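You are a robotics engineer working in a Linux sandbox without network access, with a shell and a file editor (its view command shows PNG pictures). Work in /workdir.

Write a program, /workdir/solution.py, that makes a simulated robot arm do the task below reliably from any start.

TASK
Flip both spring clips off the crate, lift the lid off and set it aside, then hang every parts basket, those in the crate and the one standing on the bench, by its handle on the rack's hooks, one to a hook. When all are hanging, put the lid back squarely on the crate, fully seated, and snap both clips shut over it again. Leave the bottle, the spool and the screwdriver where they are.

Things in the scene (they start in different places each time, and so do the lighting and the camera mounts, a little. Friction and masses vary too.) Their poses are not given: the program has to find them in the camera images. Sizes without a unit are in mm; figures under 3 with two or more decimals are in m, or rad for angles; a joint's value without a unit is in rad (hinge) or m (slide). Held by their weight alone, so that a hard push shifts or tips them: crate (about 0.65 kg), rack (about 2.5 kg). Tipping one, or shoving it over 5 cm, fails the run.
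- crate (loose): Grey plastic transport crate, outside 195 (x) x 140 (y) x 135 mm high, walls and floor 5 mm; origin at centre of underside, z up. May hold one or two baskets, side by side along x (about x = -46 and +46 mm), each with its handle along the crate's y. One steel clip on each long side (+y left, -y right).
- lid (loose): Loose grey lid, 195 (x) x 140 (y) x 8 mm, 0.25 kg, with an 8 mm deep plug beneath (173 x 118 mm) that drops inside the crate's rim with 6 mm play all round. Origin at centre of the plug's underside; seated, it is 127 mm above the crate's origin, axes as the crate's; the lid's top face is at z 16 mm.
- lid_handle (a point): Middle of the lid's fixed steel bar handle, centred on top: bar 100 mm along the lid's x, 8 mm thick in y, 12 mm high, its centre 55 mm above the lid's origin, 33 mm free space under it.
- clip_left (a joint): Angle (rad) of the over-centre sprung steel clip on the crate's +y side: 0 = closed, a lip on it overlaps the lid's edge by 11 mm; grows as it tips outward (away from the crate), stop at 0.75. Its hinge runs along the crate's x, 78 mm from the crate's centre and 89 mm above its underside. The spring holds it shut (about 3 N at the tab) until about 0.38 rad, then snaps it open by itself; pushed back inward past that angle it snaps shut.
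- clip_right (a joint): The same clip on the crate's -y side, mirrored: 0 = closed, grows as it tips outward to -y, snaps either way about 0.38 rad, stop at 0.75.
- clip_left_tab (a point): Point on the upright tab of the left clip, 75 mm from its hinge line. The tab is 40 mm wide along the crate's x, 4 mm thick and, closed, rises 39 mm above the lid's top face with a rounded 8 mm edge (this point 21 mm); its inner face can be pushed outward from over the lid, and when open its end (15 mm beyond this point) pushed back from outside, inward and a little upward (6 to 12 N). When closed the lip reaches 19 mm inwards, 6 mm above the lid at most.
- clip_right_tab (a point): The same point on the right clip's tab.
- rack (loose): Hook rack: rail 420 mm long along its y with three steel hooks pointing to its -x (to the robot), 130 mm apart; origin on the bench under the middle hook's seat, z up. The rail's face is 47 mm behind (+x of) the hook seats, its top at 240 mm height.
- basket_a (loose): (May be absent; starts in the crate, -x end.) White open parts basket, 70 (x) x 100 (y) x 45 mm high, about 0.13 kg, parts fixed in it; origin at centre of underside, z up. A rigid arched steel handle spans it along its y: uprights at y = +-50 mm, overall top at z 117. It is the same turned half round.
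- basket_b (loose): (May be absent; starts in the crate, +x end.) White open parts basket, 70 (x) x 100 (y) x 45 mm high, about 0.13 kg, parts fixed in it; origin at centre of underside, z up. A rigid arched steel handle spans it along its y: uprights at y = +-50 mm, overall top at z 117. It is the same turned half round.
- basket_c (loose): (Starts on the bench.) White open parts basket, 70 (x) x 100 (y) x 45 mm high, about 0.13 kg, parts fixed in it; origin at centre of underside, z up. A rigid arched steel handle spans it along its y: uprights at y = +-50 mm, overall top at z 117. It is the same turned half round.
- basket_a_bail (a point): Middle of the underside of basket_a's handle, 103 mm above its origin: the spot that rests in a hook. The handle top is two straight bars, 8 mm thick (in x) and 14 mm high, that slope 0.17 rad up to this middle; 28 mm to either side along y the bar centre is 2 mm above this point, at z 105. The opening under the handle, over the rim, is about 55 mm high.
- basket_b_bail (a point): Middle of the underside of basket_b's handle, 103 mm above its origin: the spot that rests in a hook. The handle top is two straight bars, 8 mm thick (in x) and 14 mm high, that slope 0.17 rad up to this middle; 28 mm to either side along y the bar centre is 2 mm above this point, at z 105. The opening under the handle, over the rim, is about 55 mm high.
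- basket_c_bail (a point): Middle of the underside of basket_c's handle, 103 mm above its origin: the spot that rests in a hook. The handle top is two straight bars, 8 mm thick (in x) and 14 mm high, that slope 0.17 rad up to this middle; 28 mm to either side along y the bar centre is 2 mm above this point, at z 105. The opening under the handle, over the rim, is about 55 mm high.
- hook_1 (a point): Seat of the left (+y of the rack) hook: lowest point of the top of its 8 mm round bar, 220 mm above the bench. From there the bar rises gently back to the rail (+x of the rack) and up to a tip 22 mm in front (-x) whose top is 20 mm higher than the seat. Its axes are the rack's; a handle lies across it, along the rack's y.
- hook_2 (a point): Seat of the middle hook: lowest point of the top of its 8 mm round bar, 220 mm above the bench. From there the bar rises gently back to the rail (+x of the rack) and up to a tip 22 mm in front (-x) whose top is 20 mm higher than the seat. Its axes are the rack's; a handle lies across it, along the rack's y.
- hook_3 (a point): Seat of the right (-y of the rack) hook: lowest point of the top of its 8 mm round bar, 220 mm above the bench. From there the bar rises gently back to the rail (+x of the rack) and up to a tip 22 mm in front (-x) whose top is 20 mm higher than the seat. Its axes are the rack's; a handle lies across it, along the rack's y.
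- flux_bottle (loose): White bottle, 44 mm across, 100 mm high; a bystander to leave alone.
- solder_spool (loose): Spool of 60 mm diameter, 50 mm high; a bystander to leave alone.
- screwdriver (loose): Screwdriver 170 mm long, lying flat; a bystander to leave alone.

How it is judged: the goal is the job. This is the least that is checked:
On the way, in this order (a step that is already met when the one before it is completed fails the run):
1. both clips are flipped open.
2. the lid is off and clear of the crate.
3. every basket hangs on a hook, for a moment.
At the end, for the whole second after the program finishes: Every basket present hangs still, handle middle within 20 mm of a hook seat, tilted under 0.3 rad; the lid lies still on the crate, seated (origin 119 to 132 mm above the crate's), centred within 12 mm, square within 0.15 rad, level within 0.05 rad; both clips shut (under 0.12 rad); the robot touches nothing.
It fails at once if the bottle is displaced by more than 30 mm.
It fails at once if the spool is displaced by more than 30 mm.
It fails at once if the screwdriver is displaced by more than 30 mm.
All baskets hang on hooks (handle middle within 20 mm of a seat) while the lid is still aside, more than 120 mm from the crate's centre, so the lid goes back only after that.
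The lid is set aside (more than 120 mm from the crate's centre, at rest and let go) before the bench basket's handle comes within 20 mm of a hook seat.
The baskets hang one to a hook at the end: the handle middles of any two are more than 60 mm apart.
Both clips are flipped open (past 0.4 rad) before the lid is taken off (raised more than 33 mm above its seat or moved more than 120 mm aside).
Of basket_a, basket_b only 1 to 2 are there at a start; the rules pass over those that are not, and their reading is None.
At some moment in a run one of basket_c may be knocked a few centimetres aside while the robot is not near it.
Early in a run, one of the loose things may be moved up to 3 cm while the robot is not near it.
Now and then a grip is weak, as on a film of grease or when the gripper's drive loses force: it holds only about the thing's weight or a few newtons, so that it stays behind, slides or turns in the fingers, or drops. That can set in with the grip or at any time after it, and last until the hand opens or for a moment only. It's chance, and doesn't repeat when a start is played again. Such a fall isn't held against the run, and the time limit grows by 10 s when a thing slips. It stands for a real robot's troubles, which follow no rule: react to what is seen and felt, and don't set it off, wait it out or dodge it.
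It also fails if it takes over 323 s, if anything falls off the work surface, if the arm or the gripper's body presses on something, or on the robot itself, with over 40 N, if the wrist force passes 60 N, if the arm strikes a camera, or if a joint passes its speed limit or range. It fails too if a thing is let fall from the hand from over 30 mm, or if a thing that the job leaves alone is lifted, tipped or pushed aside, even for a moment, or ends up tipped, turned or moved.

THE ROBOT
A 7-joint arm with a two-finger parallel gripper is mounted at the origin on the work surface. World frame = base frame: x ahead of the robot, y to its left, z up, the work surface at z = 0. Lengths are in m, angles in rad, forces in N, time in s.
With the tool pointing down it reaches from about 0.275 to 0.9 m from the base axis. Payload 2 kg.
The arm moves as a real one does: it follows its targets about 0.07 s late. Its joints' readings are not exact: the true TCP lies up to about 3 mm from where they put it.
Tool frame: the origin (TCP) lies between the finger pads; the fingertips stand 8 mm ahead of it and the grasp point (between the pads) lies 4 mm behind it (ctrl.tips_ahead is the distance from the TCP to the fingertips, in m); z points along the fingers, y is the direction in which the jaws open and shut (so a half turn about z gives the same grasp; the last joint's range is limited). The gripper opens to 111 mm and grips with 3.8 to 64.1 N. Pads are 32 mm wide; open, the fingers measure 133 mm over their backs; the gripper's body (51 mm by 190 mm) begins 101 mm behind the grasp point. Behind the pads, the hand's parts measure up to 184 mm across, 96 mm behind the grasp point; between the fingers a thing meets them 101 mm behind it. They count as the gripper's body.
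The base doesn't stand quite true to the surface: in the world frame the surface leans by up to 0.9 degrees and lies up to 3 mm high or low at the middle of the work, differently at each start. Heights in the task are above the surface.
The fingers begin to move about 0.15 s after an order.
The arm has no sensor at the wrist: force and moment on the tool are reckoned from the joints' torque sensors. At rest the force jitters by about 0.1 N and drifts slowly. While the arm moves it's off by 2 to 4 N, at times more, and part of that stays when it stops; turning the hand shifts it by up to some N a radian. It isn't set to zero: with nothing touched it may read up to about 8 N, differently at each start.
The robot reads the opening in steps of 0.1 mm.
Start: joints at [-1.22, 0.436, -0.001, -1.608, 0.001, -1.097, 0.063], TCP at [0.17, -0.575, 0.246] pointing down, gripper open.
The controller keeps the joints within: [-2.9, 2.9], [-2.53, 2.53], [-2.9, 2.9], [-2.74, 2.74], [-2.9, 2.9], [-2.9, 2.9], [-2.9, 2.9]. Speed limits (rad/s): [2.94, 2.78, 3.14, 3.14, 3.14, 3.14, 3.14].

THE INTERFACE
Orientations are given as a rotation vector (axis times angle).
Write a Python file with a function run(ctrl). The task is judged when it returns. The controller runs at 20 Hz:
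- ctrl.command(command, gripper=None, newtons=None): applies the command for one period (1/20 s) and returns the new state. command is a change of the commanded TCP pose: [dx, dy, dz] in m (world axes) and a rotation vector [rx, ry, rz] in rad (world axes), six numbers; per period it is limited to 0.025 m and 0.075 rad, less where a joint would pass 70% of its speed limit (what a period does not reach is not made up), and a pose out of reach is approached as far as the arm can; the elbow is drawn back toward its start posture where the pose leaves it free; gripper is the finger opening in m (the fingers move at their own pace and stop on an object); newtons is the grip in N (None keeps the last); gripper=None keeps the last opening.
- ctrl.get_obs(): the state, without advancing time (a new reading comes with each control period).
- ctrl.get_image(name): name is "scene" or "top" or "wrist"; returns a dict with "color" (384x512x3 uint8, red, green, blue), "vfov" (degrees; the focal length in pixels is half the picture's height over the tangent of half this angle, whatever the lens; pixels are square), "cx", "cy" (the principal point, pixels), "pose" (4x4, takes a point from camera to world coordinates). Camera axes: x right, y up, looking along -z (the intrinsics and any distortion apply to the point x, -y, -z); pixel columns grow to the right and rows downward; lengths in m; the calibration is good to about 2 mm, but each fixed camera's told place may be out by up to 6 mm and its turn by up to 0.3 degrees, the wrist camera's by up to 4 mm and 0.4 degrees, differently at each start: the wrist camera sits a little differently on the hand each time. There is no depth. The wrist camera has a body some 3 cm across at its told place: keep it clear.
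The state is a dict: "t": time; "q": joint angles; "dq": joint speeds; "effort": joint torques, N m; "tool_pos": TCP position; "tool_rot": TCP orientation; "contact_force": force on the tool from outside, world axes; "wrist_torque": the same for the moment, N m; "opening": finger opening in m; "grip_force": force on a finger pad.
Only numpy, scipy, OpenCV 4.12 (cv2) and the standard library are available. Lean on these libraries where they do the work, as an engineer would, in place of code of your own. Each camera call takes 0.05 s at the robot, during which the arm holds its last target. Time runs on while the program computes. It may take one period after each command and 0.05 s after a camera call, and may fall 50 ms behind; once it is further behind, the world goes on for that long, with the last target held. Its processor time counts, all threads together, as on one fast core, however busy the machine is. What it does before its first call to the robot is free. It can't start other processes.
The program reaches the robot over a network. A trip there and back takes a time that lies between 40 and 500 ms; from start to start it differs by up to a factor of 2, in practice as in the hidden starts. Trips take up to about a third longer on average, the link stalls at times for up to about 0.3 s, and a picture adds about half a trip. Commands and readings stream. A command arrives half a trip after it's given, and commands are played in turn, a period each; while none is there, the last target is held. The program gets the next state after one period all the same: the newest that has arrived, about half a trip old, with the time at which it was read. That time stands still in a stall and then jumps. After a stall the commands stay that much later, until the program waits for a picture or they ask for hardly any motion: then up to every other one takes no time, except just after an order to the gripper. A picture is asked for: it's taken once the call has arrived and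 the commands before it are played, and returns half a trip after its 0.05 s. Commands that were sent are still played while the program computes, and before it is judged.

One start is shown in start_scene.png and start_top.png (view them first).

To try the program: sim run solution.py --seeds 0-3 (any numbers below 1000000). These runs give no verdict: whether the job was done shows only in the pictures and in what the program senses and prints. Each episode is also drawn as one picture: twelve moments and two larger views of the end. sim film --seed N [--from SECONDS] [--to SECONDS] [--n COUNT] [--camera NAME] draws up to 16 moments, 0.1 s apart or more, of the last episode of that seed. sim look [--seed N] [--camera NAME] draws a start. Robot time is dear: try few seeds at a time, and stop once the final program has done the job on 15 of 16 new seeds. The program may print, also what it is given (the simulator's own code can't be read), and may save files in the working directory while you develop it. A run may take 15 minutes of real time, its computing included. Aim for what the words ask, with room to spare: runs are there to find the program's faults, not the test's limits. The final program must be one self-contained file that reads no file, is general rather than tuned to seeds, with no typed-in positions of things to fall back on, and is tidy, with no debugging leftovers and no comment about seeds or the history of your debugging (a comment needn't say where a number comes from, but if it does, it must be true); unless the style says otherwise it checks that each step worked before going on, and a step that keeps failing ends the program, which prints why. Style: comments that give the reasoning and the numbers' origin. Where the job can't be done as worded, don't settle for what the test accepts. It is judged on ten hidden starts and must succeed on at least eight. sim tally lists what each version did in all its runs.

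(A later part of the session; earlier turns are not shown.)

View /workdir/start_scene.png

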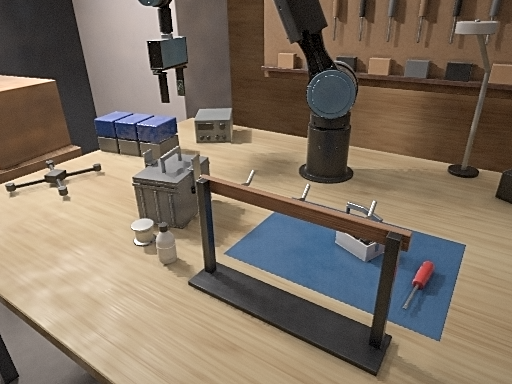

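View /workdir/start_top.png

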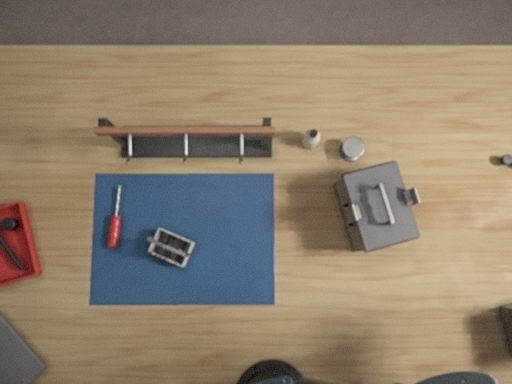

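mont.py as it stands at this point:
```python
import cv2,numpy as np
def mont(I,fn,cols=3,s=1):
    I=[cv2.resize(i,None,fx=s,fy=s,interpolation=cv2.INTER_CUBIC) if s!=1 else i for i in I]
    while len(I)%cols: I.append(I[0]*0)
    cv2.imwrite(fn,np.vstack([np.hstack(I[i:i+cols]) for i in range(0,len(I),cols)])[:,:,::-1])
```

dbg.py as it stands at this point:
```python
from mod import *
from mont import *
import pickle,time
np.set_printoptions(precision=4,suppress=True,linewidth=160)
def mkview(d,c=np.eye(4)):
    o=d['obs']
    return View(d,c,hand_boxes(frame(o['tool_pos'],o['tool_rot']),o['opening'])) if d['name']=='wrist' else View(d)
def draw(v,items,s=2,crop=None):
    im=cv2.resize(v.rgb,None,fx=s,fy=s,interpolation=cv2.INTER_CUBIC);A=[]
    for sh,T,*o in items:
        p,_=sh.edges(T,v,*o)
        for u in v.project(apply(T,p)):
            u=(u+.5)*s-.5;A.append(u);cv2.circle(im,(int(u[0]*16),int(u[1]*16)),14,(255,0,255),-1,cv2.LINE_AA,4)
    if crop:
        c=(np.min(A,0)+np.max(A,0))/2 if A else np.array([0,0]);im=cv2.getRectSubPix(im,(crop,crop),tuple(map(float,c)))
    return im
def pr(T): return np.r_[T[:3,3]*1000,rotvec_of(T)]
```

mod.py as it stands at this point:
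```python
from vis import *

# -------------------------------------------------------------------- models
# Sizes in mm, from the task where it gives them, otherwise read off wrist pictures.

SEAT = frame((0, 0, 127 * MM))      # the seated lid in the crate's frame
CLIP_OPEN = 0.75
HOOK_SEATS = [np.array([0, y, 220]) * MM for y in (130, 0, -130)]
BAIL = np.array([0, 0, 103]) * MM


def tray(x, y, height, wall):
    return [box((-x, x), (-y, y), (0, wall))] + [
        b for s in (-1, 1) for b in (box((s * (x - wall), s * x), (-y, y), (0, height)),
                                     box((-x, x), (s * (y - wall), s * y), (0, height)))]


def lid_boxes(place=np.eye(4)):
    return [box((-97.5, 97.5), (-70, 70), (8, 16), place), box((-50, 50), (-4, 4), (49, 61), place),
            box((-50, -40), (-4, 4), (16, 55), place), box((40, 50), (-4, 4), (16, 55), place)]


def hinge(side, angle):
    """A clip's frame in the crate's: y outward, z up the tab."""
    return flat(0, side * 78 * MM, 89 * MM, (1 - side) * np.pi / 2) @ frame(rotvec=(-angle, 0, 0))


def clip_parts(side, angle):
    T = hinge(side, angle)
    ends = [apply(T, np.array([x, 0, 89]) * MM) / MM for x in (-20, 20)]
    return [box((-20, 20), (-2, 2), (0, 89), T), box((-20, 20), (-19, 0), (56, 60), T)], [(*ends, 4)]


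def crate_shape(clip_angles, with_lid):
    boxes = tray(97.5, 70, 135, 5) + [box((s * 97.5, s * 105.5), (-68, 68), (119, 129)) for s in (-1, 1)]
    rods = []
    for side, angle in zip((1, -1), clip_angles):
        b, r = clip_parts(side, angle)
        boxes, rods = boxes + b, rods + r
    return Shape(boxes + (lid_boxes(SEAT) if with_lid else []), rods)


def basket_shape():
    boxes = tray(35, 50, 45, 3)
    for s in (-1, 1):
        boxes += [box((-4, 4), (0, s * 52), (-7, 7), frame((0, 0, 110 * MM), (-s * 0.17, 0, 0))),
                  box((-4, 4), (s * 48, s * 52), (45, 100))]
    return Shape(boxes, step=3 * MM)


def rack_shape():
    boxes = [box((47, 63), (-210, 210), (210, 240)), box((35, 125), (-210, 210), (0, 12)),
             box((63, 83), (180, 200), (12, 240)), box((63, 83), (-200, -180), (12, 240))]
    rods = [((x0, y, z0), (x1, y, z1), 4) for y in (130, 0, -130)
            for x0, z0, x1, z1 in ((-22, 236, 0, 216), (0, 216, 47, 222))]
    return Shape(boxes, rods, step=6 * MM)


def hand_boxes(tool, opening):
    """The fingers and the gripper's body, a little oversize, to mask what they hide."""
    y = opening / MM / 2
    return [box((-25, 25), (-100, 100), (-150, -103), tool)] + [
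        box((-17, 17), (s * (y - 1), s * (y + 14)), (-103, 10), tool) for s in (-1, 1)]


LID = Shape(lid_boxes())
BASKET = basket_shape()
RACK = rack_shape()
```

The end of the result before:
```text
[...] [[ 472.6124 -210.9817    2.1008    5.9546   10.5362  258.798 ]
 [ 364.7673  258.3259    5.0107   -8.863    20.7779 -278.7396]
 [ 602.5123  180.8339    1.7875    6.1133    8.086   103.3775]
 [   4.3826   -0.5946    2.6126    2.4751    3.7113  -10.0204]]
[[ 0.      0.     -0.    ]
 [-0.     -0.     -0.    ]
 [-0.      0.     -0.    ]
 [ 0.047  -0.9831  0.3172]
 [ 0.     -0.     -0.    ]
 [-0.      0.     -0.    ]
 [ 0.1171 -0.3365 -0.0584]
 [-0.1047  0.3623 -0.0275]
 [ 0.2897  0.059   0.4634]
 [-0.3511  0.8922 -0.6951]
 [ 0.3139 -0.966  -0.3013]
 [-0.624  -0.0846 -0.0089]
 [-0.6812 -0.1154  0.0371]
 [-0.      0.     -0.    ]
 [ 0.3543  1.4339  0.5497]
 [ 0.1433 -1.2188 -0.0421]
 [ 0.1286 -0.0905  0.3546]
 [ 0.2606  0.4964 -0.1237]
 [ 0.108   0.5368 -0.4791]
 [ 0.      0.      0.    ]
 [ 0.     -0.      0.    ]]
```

```bash
cd /workdir; python3 - <<'E'
s=open('mod.py').read()
s=s.replace("(-50, -40), (-4","(-50, -42), (-4").replace("(40, 50), (-4","(42, 50), (-4")
s=s.replace("(-19, 0), (56, 60)","(-19, 0), (55, 58)").replace("s * 105.5), (-68, 68), (119, 129)","s * 103), (-70, 70), (119, 127)")
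s=s.replace("(s * 48, s * 52)","(s * 46, s * 52)")
s=s.replace("(210, 240)), box((35, 125), (-210, 210), (0, 12))","(204, 240)), box((38, 129), (-210, 210), (0, 8))").replace("(12, 240)","(8, 240)").replace("47, 222","47, 226")
open('mod.py','w').write(s)
E
mkdir -p tops; for s in $(seq 7 30); do f=$(sim look --seed $s --camera top | awk '{print $2}'); cp $f tops/$s.png; done; for s in 1 2 3 4 5 6; do cp pics/look_$s.png tops/$s.png; done
python3 -c "
from mont import *
mont([cv2.imread(f'tops/{i}.png')[:,:,::-1].copy() for i in range(7,31)],'m.png',4,0.9)"
```

View /workdir/m.png

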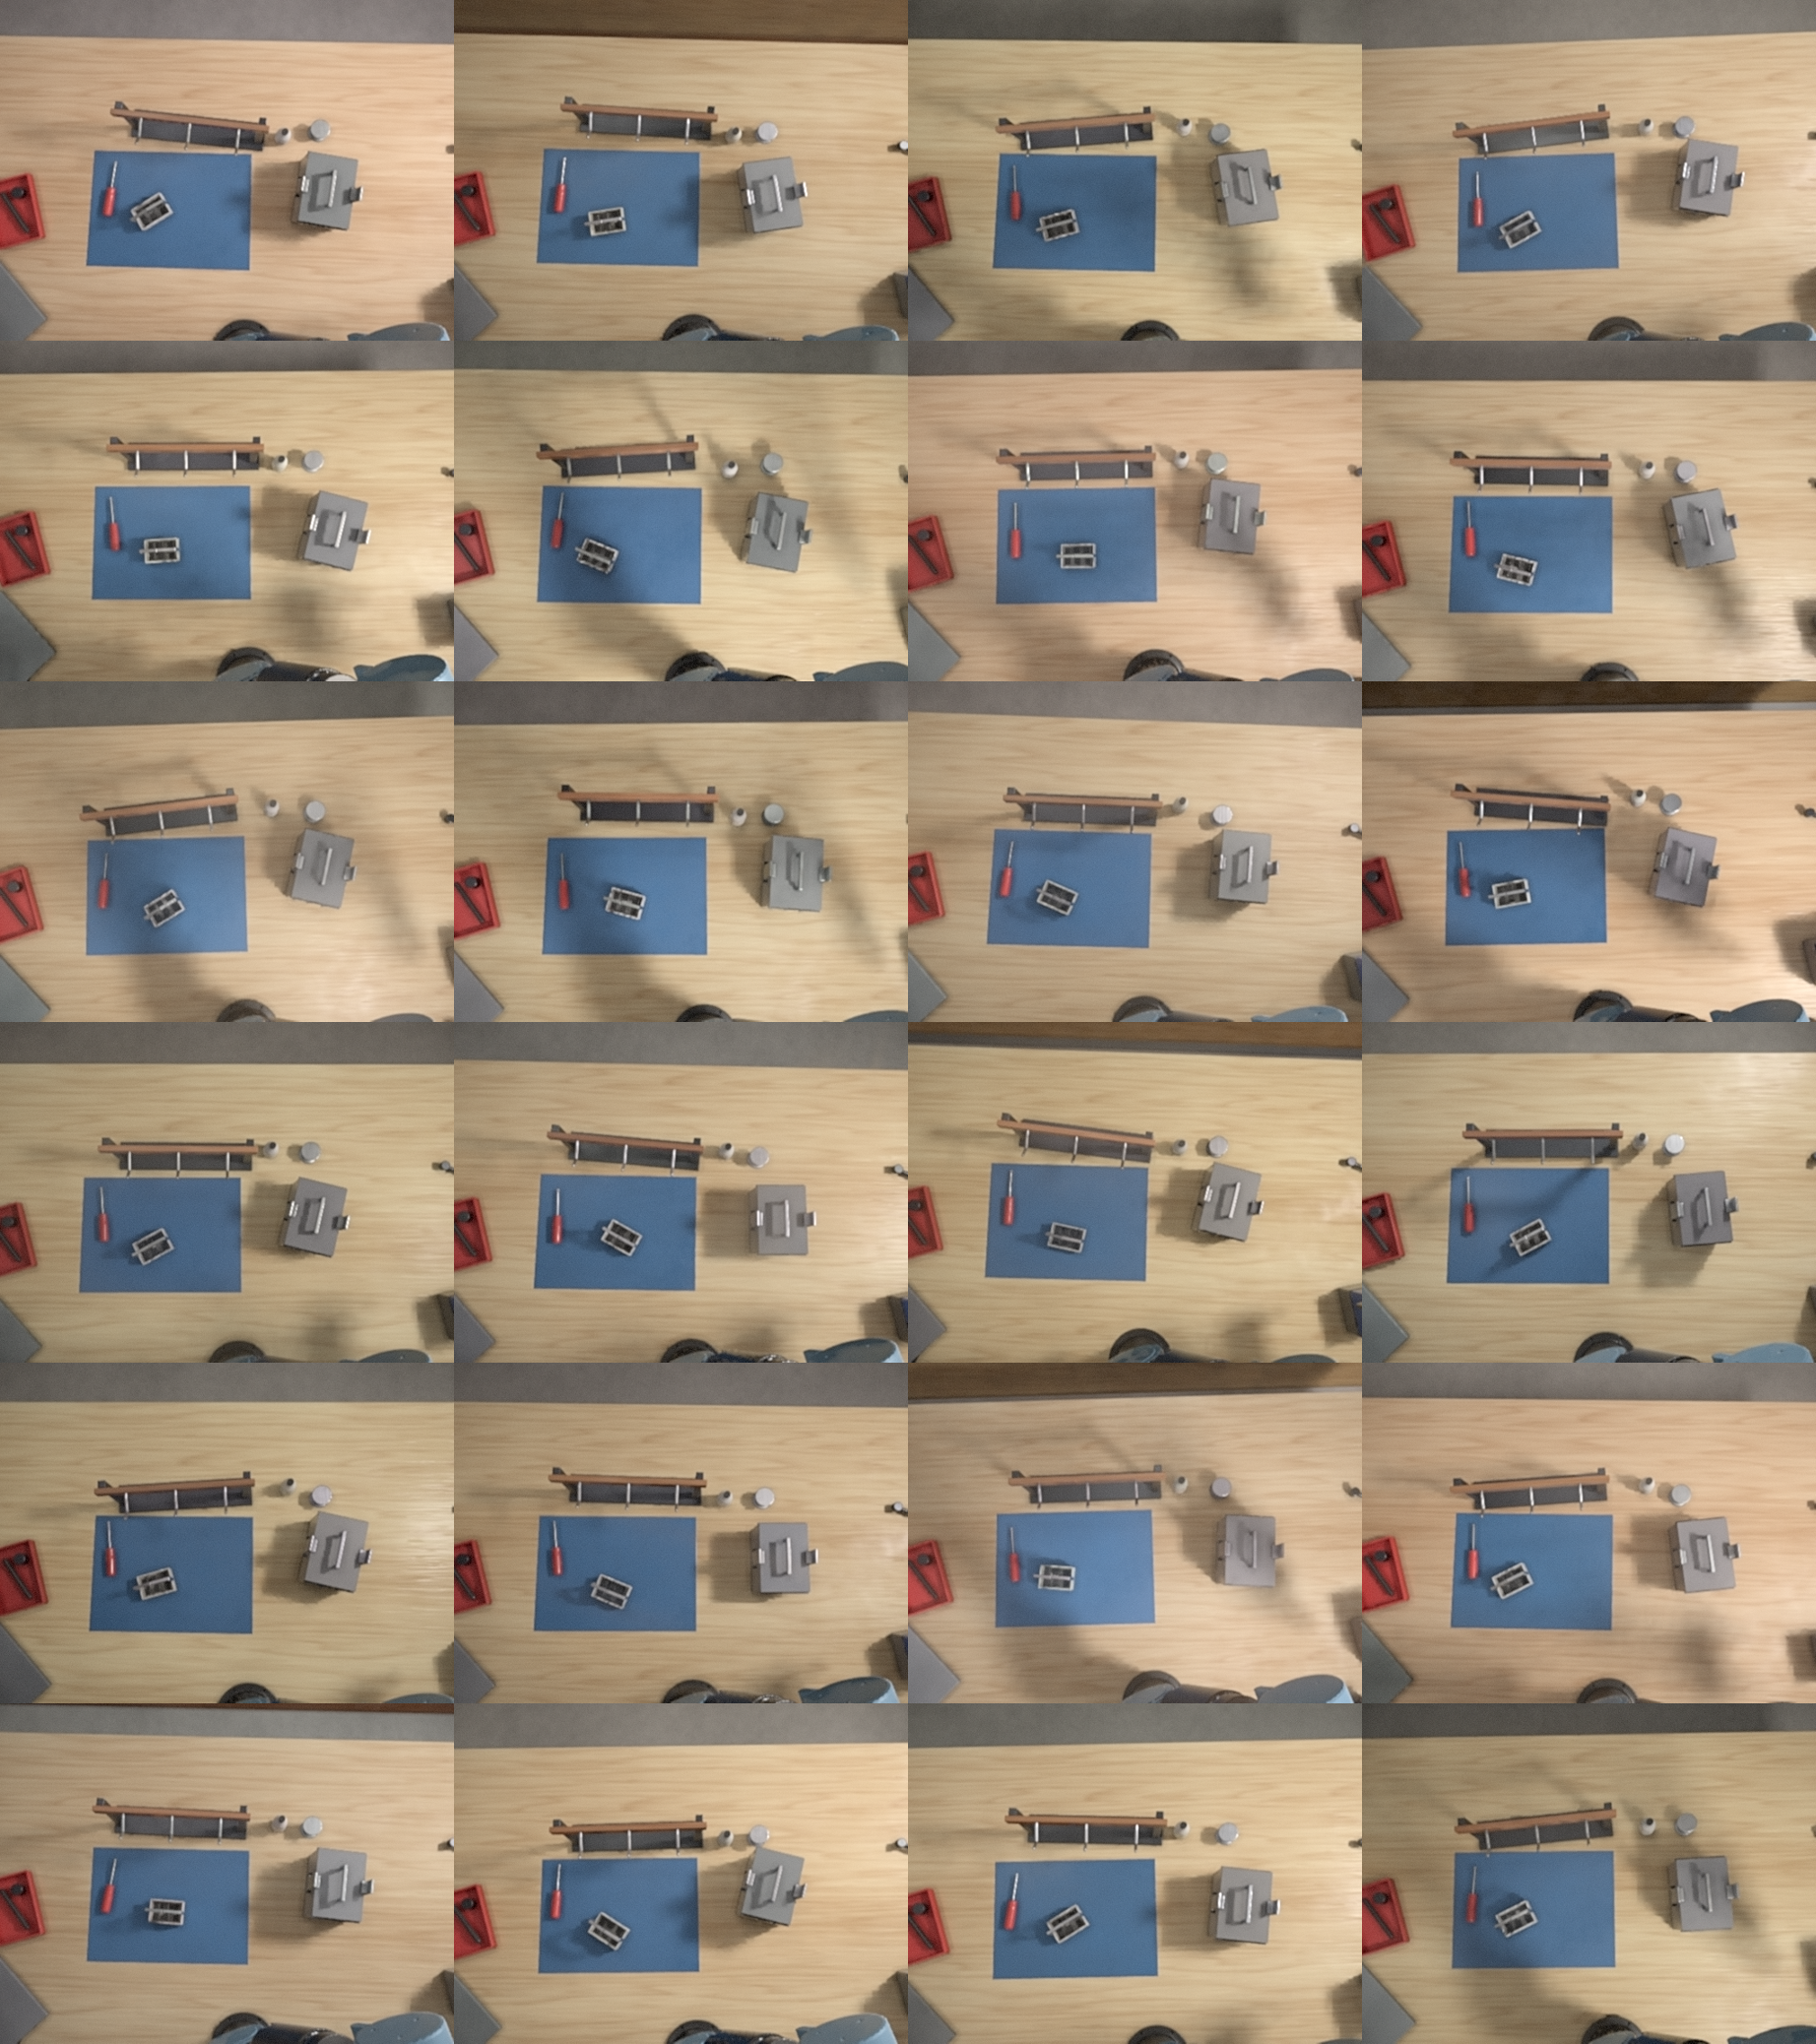

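```bash
cd /workdir; cat > top.py <<'E'
from mod import *

# ----------------------------------------------------------- overhead survey

CELL = 4 * MM       # maps of the bench: rows along x, columns along y, out to the arm's reach
GRID = np.stack(np.meshgrid(np.arange(0.1, 0.9, CELL), np.arange(-0.7, 0.7, CELL), indexing="ij"), -1)
RADIUS = np.linalg.norm(GRID, axis=-1)


def rectangle(length, width, yaw):
    """A map-sized kernel: ones inside a turned rectangle."""
    n = int(np.hypot(length, width) / 2 / CELL) + 1
    x, y = np.mgrid[-n:n + 1, -n:n + 1] * CELL
    c, s = np.cos(yaw), np.sin(yaw)
    return ((np.abs(c * x + s * y) <= length / 2) & (np.abs(c * y - s * x) <= width / 2)).astype(np.float32)


def share(mask, length, width, yaw):
    """How much of a rectangle centred on each cell the mask covers."""
    kernel = rectangle(length, width, yaw)
    return cv2.filter2D(mask, -1, kernel / kernel.sum(), borderType=cv2.BORDER_CONSTANT)


class Survey:
    """Colour masks of the top picture. Colours are taken relative to the bench, which fills
    most of the picture, so neither shadows nor the colour of the light matter."""

    def __init__(self, view):
        self.view = view
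        log = np.log(cv2.GaussianBlur(view.rgb.astype(np.float32), (0, 0), 1) + 5)
        warm, red = log[..., 0] - log[..., 2], log[..., 0] - log[..., 1]
        warm, red = warm - np.median(warm), red - np.median(red)
        self.grey = (warm < -0.2) & (warm > -0.7)
        self.rail = (red > 0.1) & (red < 0.5) & (warm > 0)
        self.bare = (np.abs(warm) < 0.2) & (np.abs(red) < 0.12)

    def map(self, mask, z):
        px = self.view.project(np.dstack([GRID, np.full(RADIUS.shape, z)])).astype(np.float32)
        return cv2.remap(mask.astype(np.float32), px, None, cv2.INTER_LINEAR)

    def find(self, shape, mask, z, size, ahead=0.0, allowed=True, others=(), tries=3):
        """The pose of a shape whose face of the given size, z high and `ahead` of its origin,
        shows in the mask. Colour proposes a few places and the shape's edges decide."""
        cells = self.map(mask, z)
        yaws = np.arange(-np.pi / 2, np.pi / 2, 0.02 / max(size))
        scores = np.array([2 * share(cells, *size, yaw) - 2 * share(cells, *np.add(size, 0.04), yaw)
                           + share(cells, *size, yaw) * 0.5 for yaw in yaws])
        scores *= (RADIUS > 0.25) & (RADIUS < 0.85) & allowed
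        found = []
        for _ in range(tries):
            k, i, j = np.unravel_index(scores.argmax(), scores.shape)
            guess = flat(*GRID[i, j], 0, yaws[k]) @ frame((-ahead, 0, 0))
            found.append(search(shape, guess, self.view, 0.012, 0.02 / max(size), others, grain=1))
            scores[:, np.linalg.norm(GRID - GRID[i, j], axis=-1) < 0.05] = 0
        return max(found, key=lambda f: f[1])

    def free_place(self, size, yaw, cost):
        """The cheapest spot within easy reach where a rectangle meets nothing but bare bench."""
        free = (share(self.map(self.bare, 0), *size, yaw) > 0.998) & (RADIUS > 0.36) & (RADIUS < 0.75)
        if not free.any():
            return None
        return GRID[np.unravel_index(np.where(free, cost, np.inf).argmin(), free.shape)]


def distance_map(pose):
    return np.linalg.norm(GRID - pose[:2, 3], axis=-1)
E
cat > t3.py <<'E'
from dbg import *
from top import *
D,L=pickle.load(open('d/p1.pkl','rb'));C=crate_shape((0,0),True);out=[];ms=[]
for i in range(1,31):
    d=dict(D[0]);d['color']=cv2.imread(f'tops/{i}.png')[:,:,::-1].copy();v=View(d);t=time.time();S=Survey(v)
    c,sc=S.find(C,S.grey,.143,(.195,.14));r,sr=S.find(RACK,S.rail,.24,(.018,.42),.055,tries=2)
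    b,sb=S.find(BASKET,S.grey,.045,(.07,.1),allowed=(distance_map(c)>.15),tries=5)
    p=S.free_place((.255,.2),yaw_of(c),distance_map(c)-.5*distance_map(r))
    print(i,np.array([sc,sr,sb]),pr(c)[[0,1,5]],pr(r)[[0,1,5]],pr(b)[[0,1,5]],p,round(time.time()-t,2))
    out.append(draw(v,[(C,c),(RACK,r),(BASKET,b),(LID,flat(*p,0,yaw_of(c)))],1)[80:330,60:]);ms.append(np.dstack([S.rail,S.grey,S.bare]).astype(np.uint8)[80:330,60:]*255)
mont(out+ms[22:28],'m.png',4)
E
python3 t3.py
```

View /workdir/m.png

```text
1 [0.4652 0.5022 0.5559] [ 468.     -206.7998    0.2754] [600.0363 181.1677   0.1078] [369.5297 268.2946  -0.2708] [ 0.484 -0.444] 1.62
2 [0.5181 0.5536 0.5662] [ 474.8477 -298.8477   -0.1862] [602.8142 159.612    0.084 ] [418.7572 240.2715  -0.3208] [ 0.424 -0.544] 1.63
3 [0.4897 0.503  0.5598] [ 469.1702 -266.8298    0.0446] [607.0031 211.7948  -0.0351] [402.7636 264.2907  -0.2208] [ 0.476 -0.512] 1.57
4 [0.4774 0.5361 0.5652] [ 492.     -238.8186   -0.1862] [575.8456 215.4436  -0.0351] [384.     292.3184   0.1792] [ 0.452 -0.468] 1.64
5 [0.4132 0.4974 0.5405] [ 502.8106 -216.       -0.1093] [602.6221 173.364   -0.0708] [390.7621 257.5242  -0.4708] [ 0.468 -0.44 ] 1.62
6 [0.4856 0.4923 0.5576] [ 462.8218 -257.6436   -0.058 ] [590.5509 166.7407   0.0006] [353.5144 243.0287  -0.0708] [ 0.436 -0.496] 1.66
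7 [0.5036 0.1754 0.5301] [ 474.8173 -245.6347   -0.1605] [455.0281 577.2061  -1.3327] [412.     258.764    0.5792] [ 0.444 -0.48 ] 1.7
8 [0.49   0.5198 0.6015] [ 461.1953 -218.8047    0.1728] [607.8417 151.8023  -0.047 ] [381.2379 254.7621   0.1792] [ 0.452 -0.464] 1.68
9 [0.45   0.521  0.5534] [ 484.     -276.        0.1472] [580.028  184.2861   0.1078] [369.2379 260.2864   0.2792] [ 0.492 -0.524] 1.68
10 [0.4515 0.4591 0.509 ] [ 512.     -298.8548   -0.1349] [576.3398 174.5861   0.1435] [360.     237.5132   0.4792] [ 0.48  -0.544] 1.65
11 [0.512  0.4449 0.5928] [ 476.     -266.8304   -0.2631] [629.4186 148.4867   0.0006] [413.245  229.51     0.0792] [ 0.408 -0.496] 1.62
12 [0.4447 0.5519 0.5429] [ 469.1885 -230.8115   -0.1605] [617.6272 199.9437   0.0721] [400.     283.0753  -0.3708] [ 0.424 -0.46 ] 1.68
13 [0.4277 0.4703 0.5477] [ 518.8214 -234.8214   -0.1093] [601.4078 189.691    0.0483] [397.2515 210.9938   0.0292] [ 0.484 -0.464] 1.74
14 [0.4455 0.5453 0.5271] [ 484.     -280.        0.2241] [581.     189.5206   0.0006] [362.7589 245.5178  -0.2208] [ 0.488 -0.532] 1.58
15 [0.4157 0.4838 0.5262] [ 486.8133 -230.8133   -0.2118] [569.5652 204.4647   0.1435] [365.2478 218.7522   0.5792] [ 0.444 -0.456] 1.65
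16 [0.4451 0.5079 0.5826] [ 469.1615 -282.8385   -0.058 ] [597.     150.7424   0.0125] [385.4929 202.9858  -0.2708] [ 0.44  -0.528] 1.64
17 [0.4399 0.4866 0.5407] [ 490.8345 -268.       -0.0836] [589.3864 176.1338  -0.0232] [398.7647 265.5295  -0.3708] [ 0.444 -0.496] 1.59
18 [0.4457 0.5093 0.5787] [ 490.814  -233.628    -0.2375] [590.6182 190.9196  -0.0708] [408.     266.7664   0.1792] [ 0.432 -0.456] 1.52
19 [0.5148 0.5299 0.5264] [ 460.     -209.5975   -0.2375] [567.7678 161.5008   0.0006] [372.     252.       0.5292] [ 0.4   -0.432] 1.66
20 [0.458  0.4988 0.5746] [ 454.8147 -245.6295   -0.0067] [587.8427 187.4551  -0.0708] [400.     209.2487  -0.4708] [ 0.428 -0.484] 1.57
21 [0.4688 0.4844 0.5301] [ 504.     -226.8151   -0.2375] [620.418  198.0235  -0.1065] [398.7564 237.5127  -0.1708] [ 0.452 -0.452] 1.41
22 [0.5051 0.5486 0.5473] [ 486.8404 -282.8404    0.0959] [610.6282 158.5651   0.0125] [400.     208.       0.4792] [ 0.484 -0.528] 1.43
23 [0.4702 0.5221 0.5658] [ 481.6607 -269.6607   -0.2118] [576.026  169.1883   0.084 ] [384.     244.272    0.2792] [ 0.432 -0.504] 1.48
24 [0.4666 0.5285 0.5411] [ 462.8198 -250.8198    0.0189] [594.5549 179.075   -0.0113] [362.7577 238.7577  -0.3708] [ 0.436 -0.496] 1.54
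25 [0.3927 0.4299 0.5273] [ 482.8397 -282.8397   -0.0323] [598.625  163.4447   0.0602] [400.     265.5297  -0.0708] [ 0.46  -0.516] 1.49
26 [0.4722 0.4707 0.5445] [ 470.8402 -289.6804    0.1215] [586.8142 190.3928   0.084 ] [392.     261.5268   0.4792] [ 0.452 -0.54 ] 1.55
27 [0.4911 0.5085 0.5834] [ 500.     -277.6776   -0.1093] [615.8519 183.4185  -0.0351] [420.     214.7522  -0.0708] [ 0.468 -0.516] 1.6
28 [0.4009 0.4879 0.5564] [ 496.     -221.6196   -0.2375] [575.8358 179.206    0.0363] [364.     246.7599  -0.5708] [ 0.444 -0.44 ] 1.56
29 [0.5156 0.5771 0.5286] [ 444.     -266.8263   -0.1093] [595.7782 166.7434   0.0006] [386.7551 228.       0.5792] [ 0.38  -0.508] 1.69
30 [0.4363 0.5014 0.5039] [ 473.1609 -282.8391    0.0702] [595.122  172.1351   0.1316] [400.     249.5198   0.4792] [ 0.456 -0.532] 1.61
```

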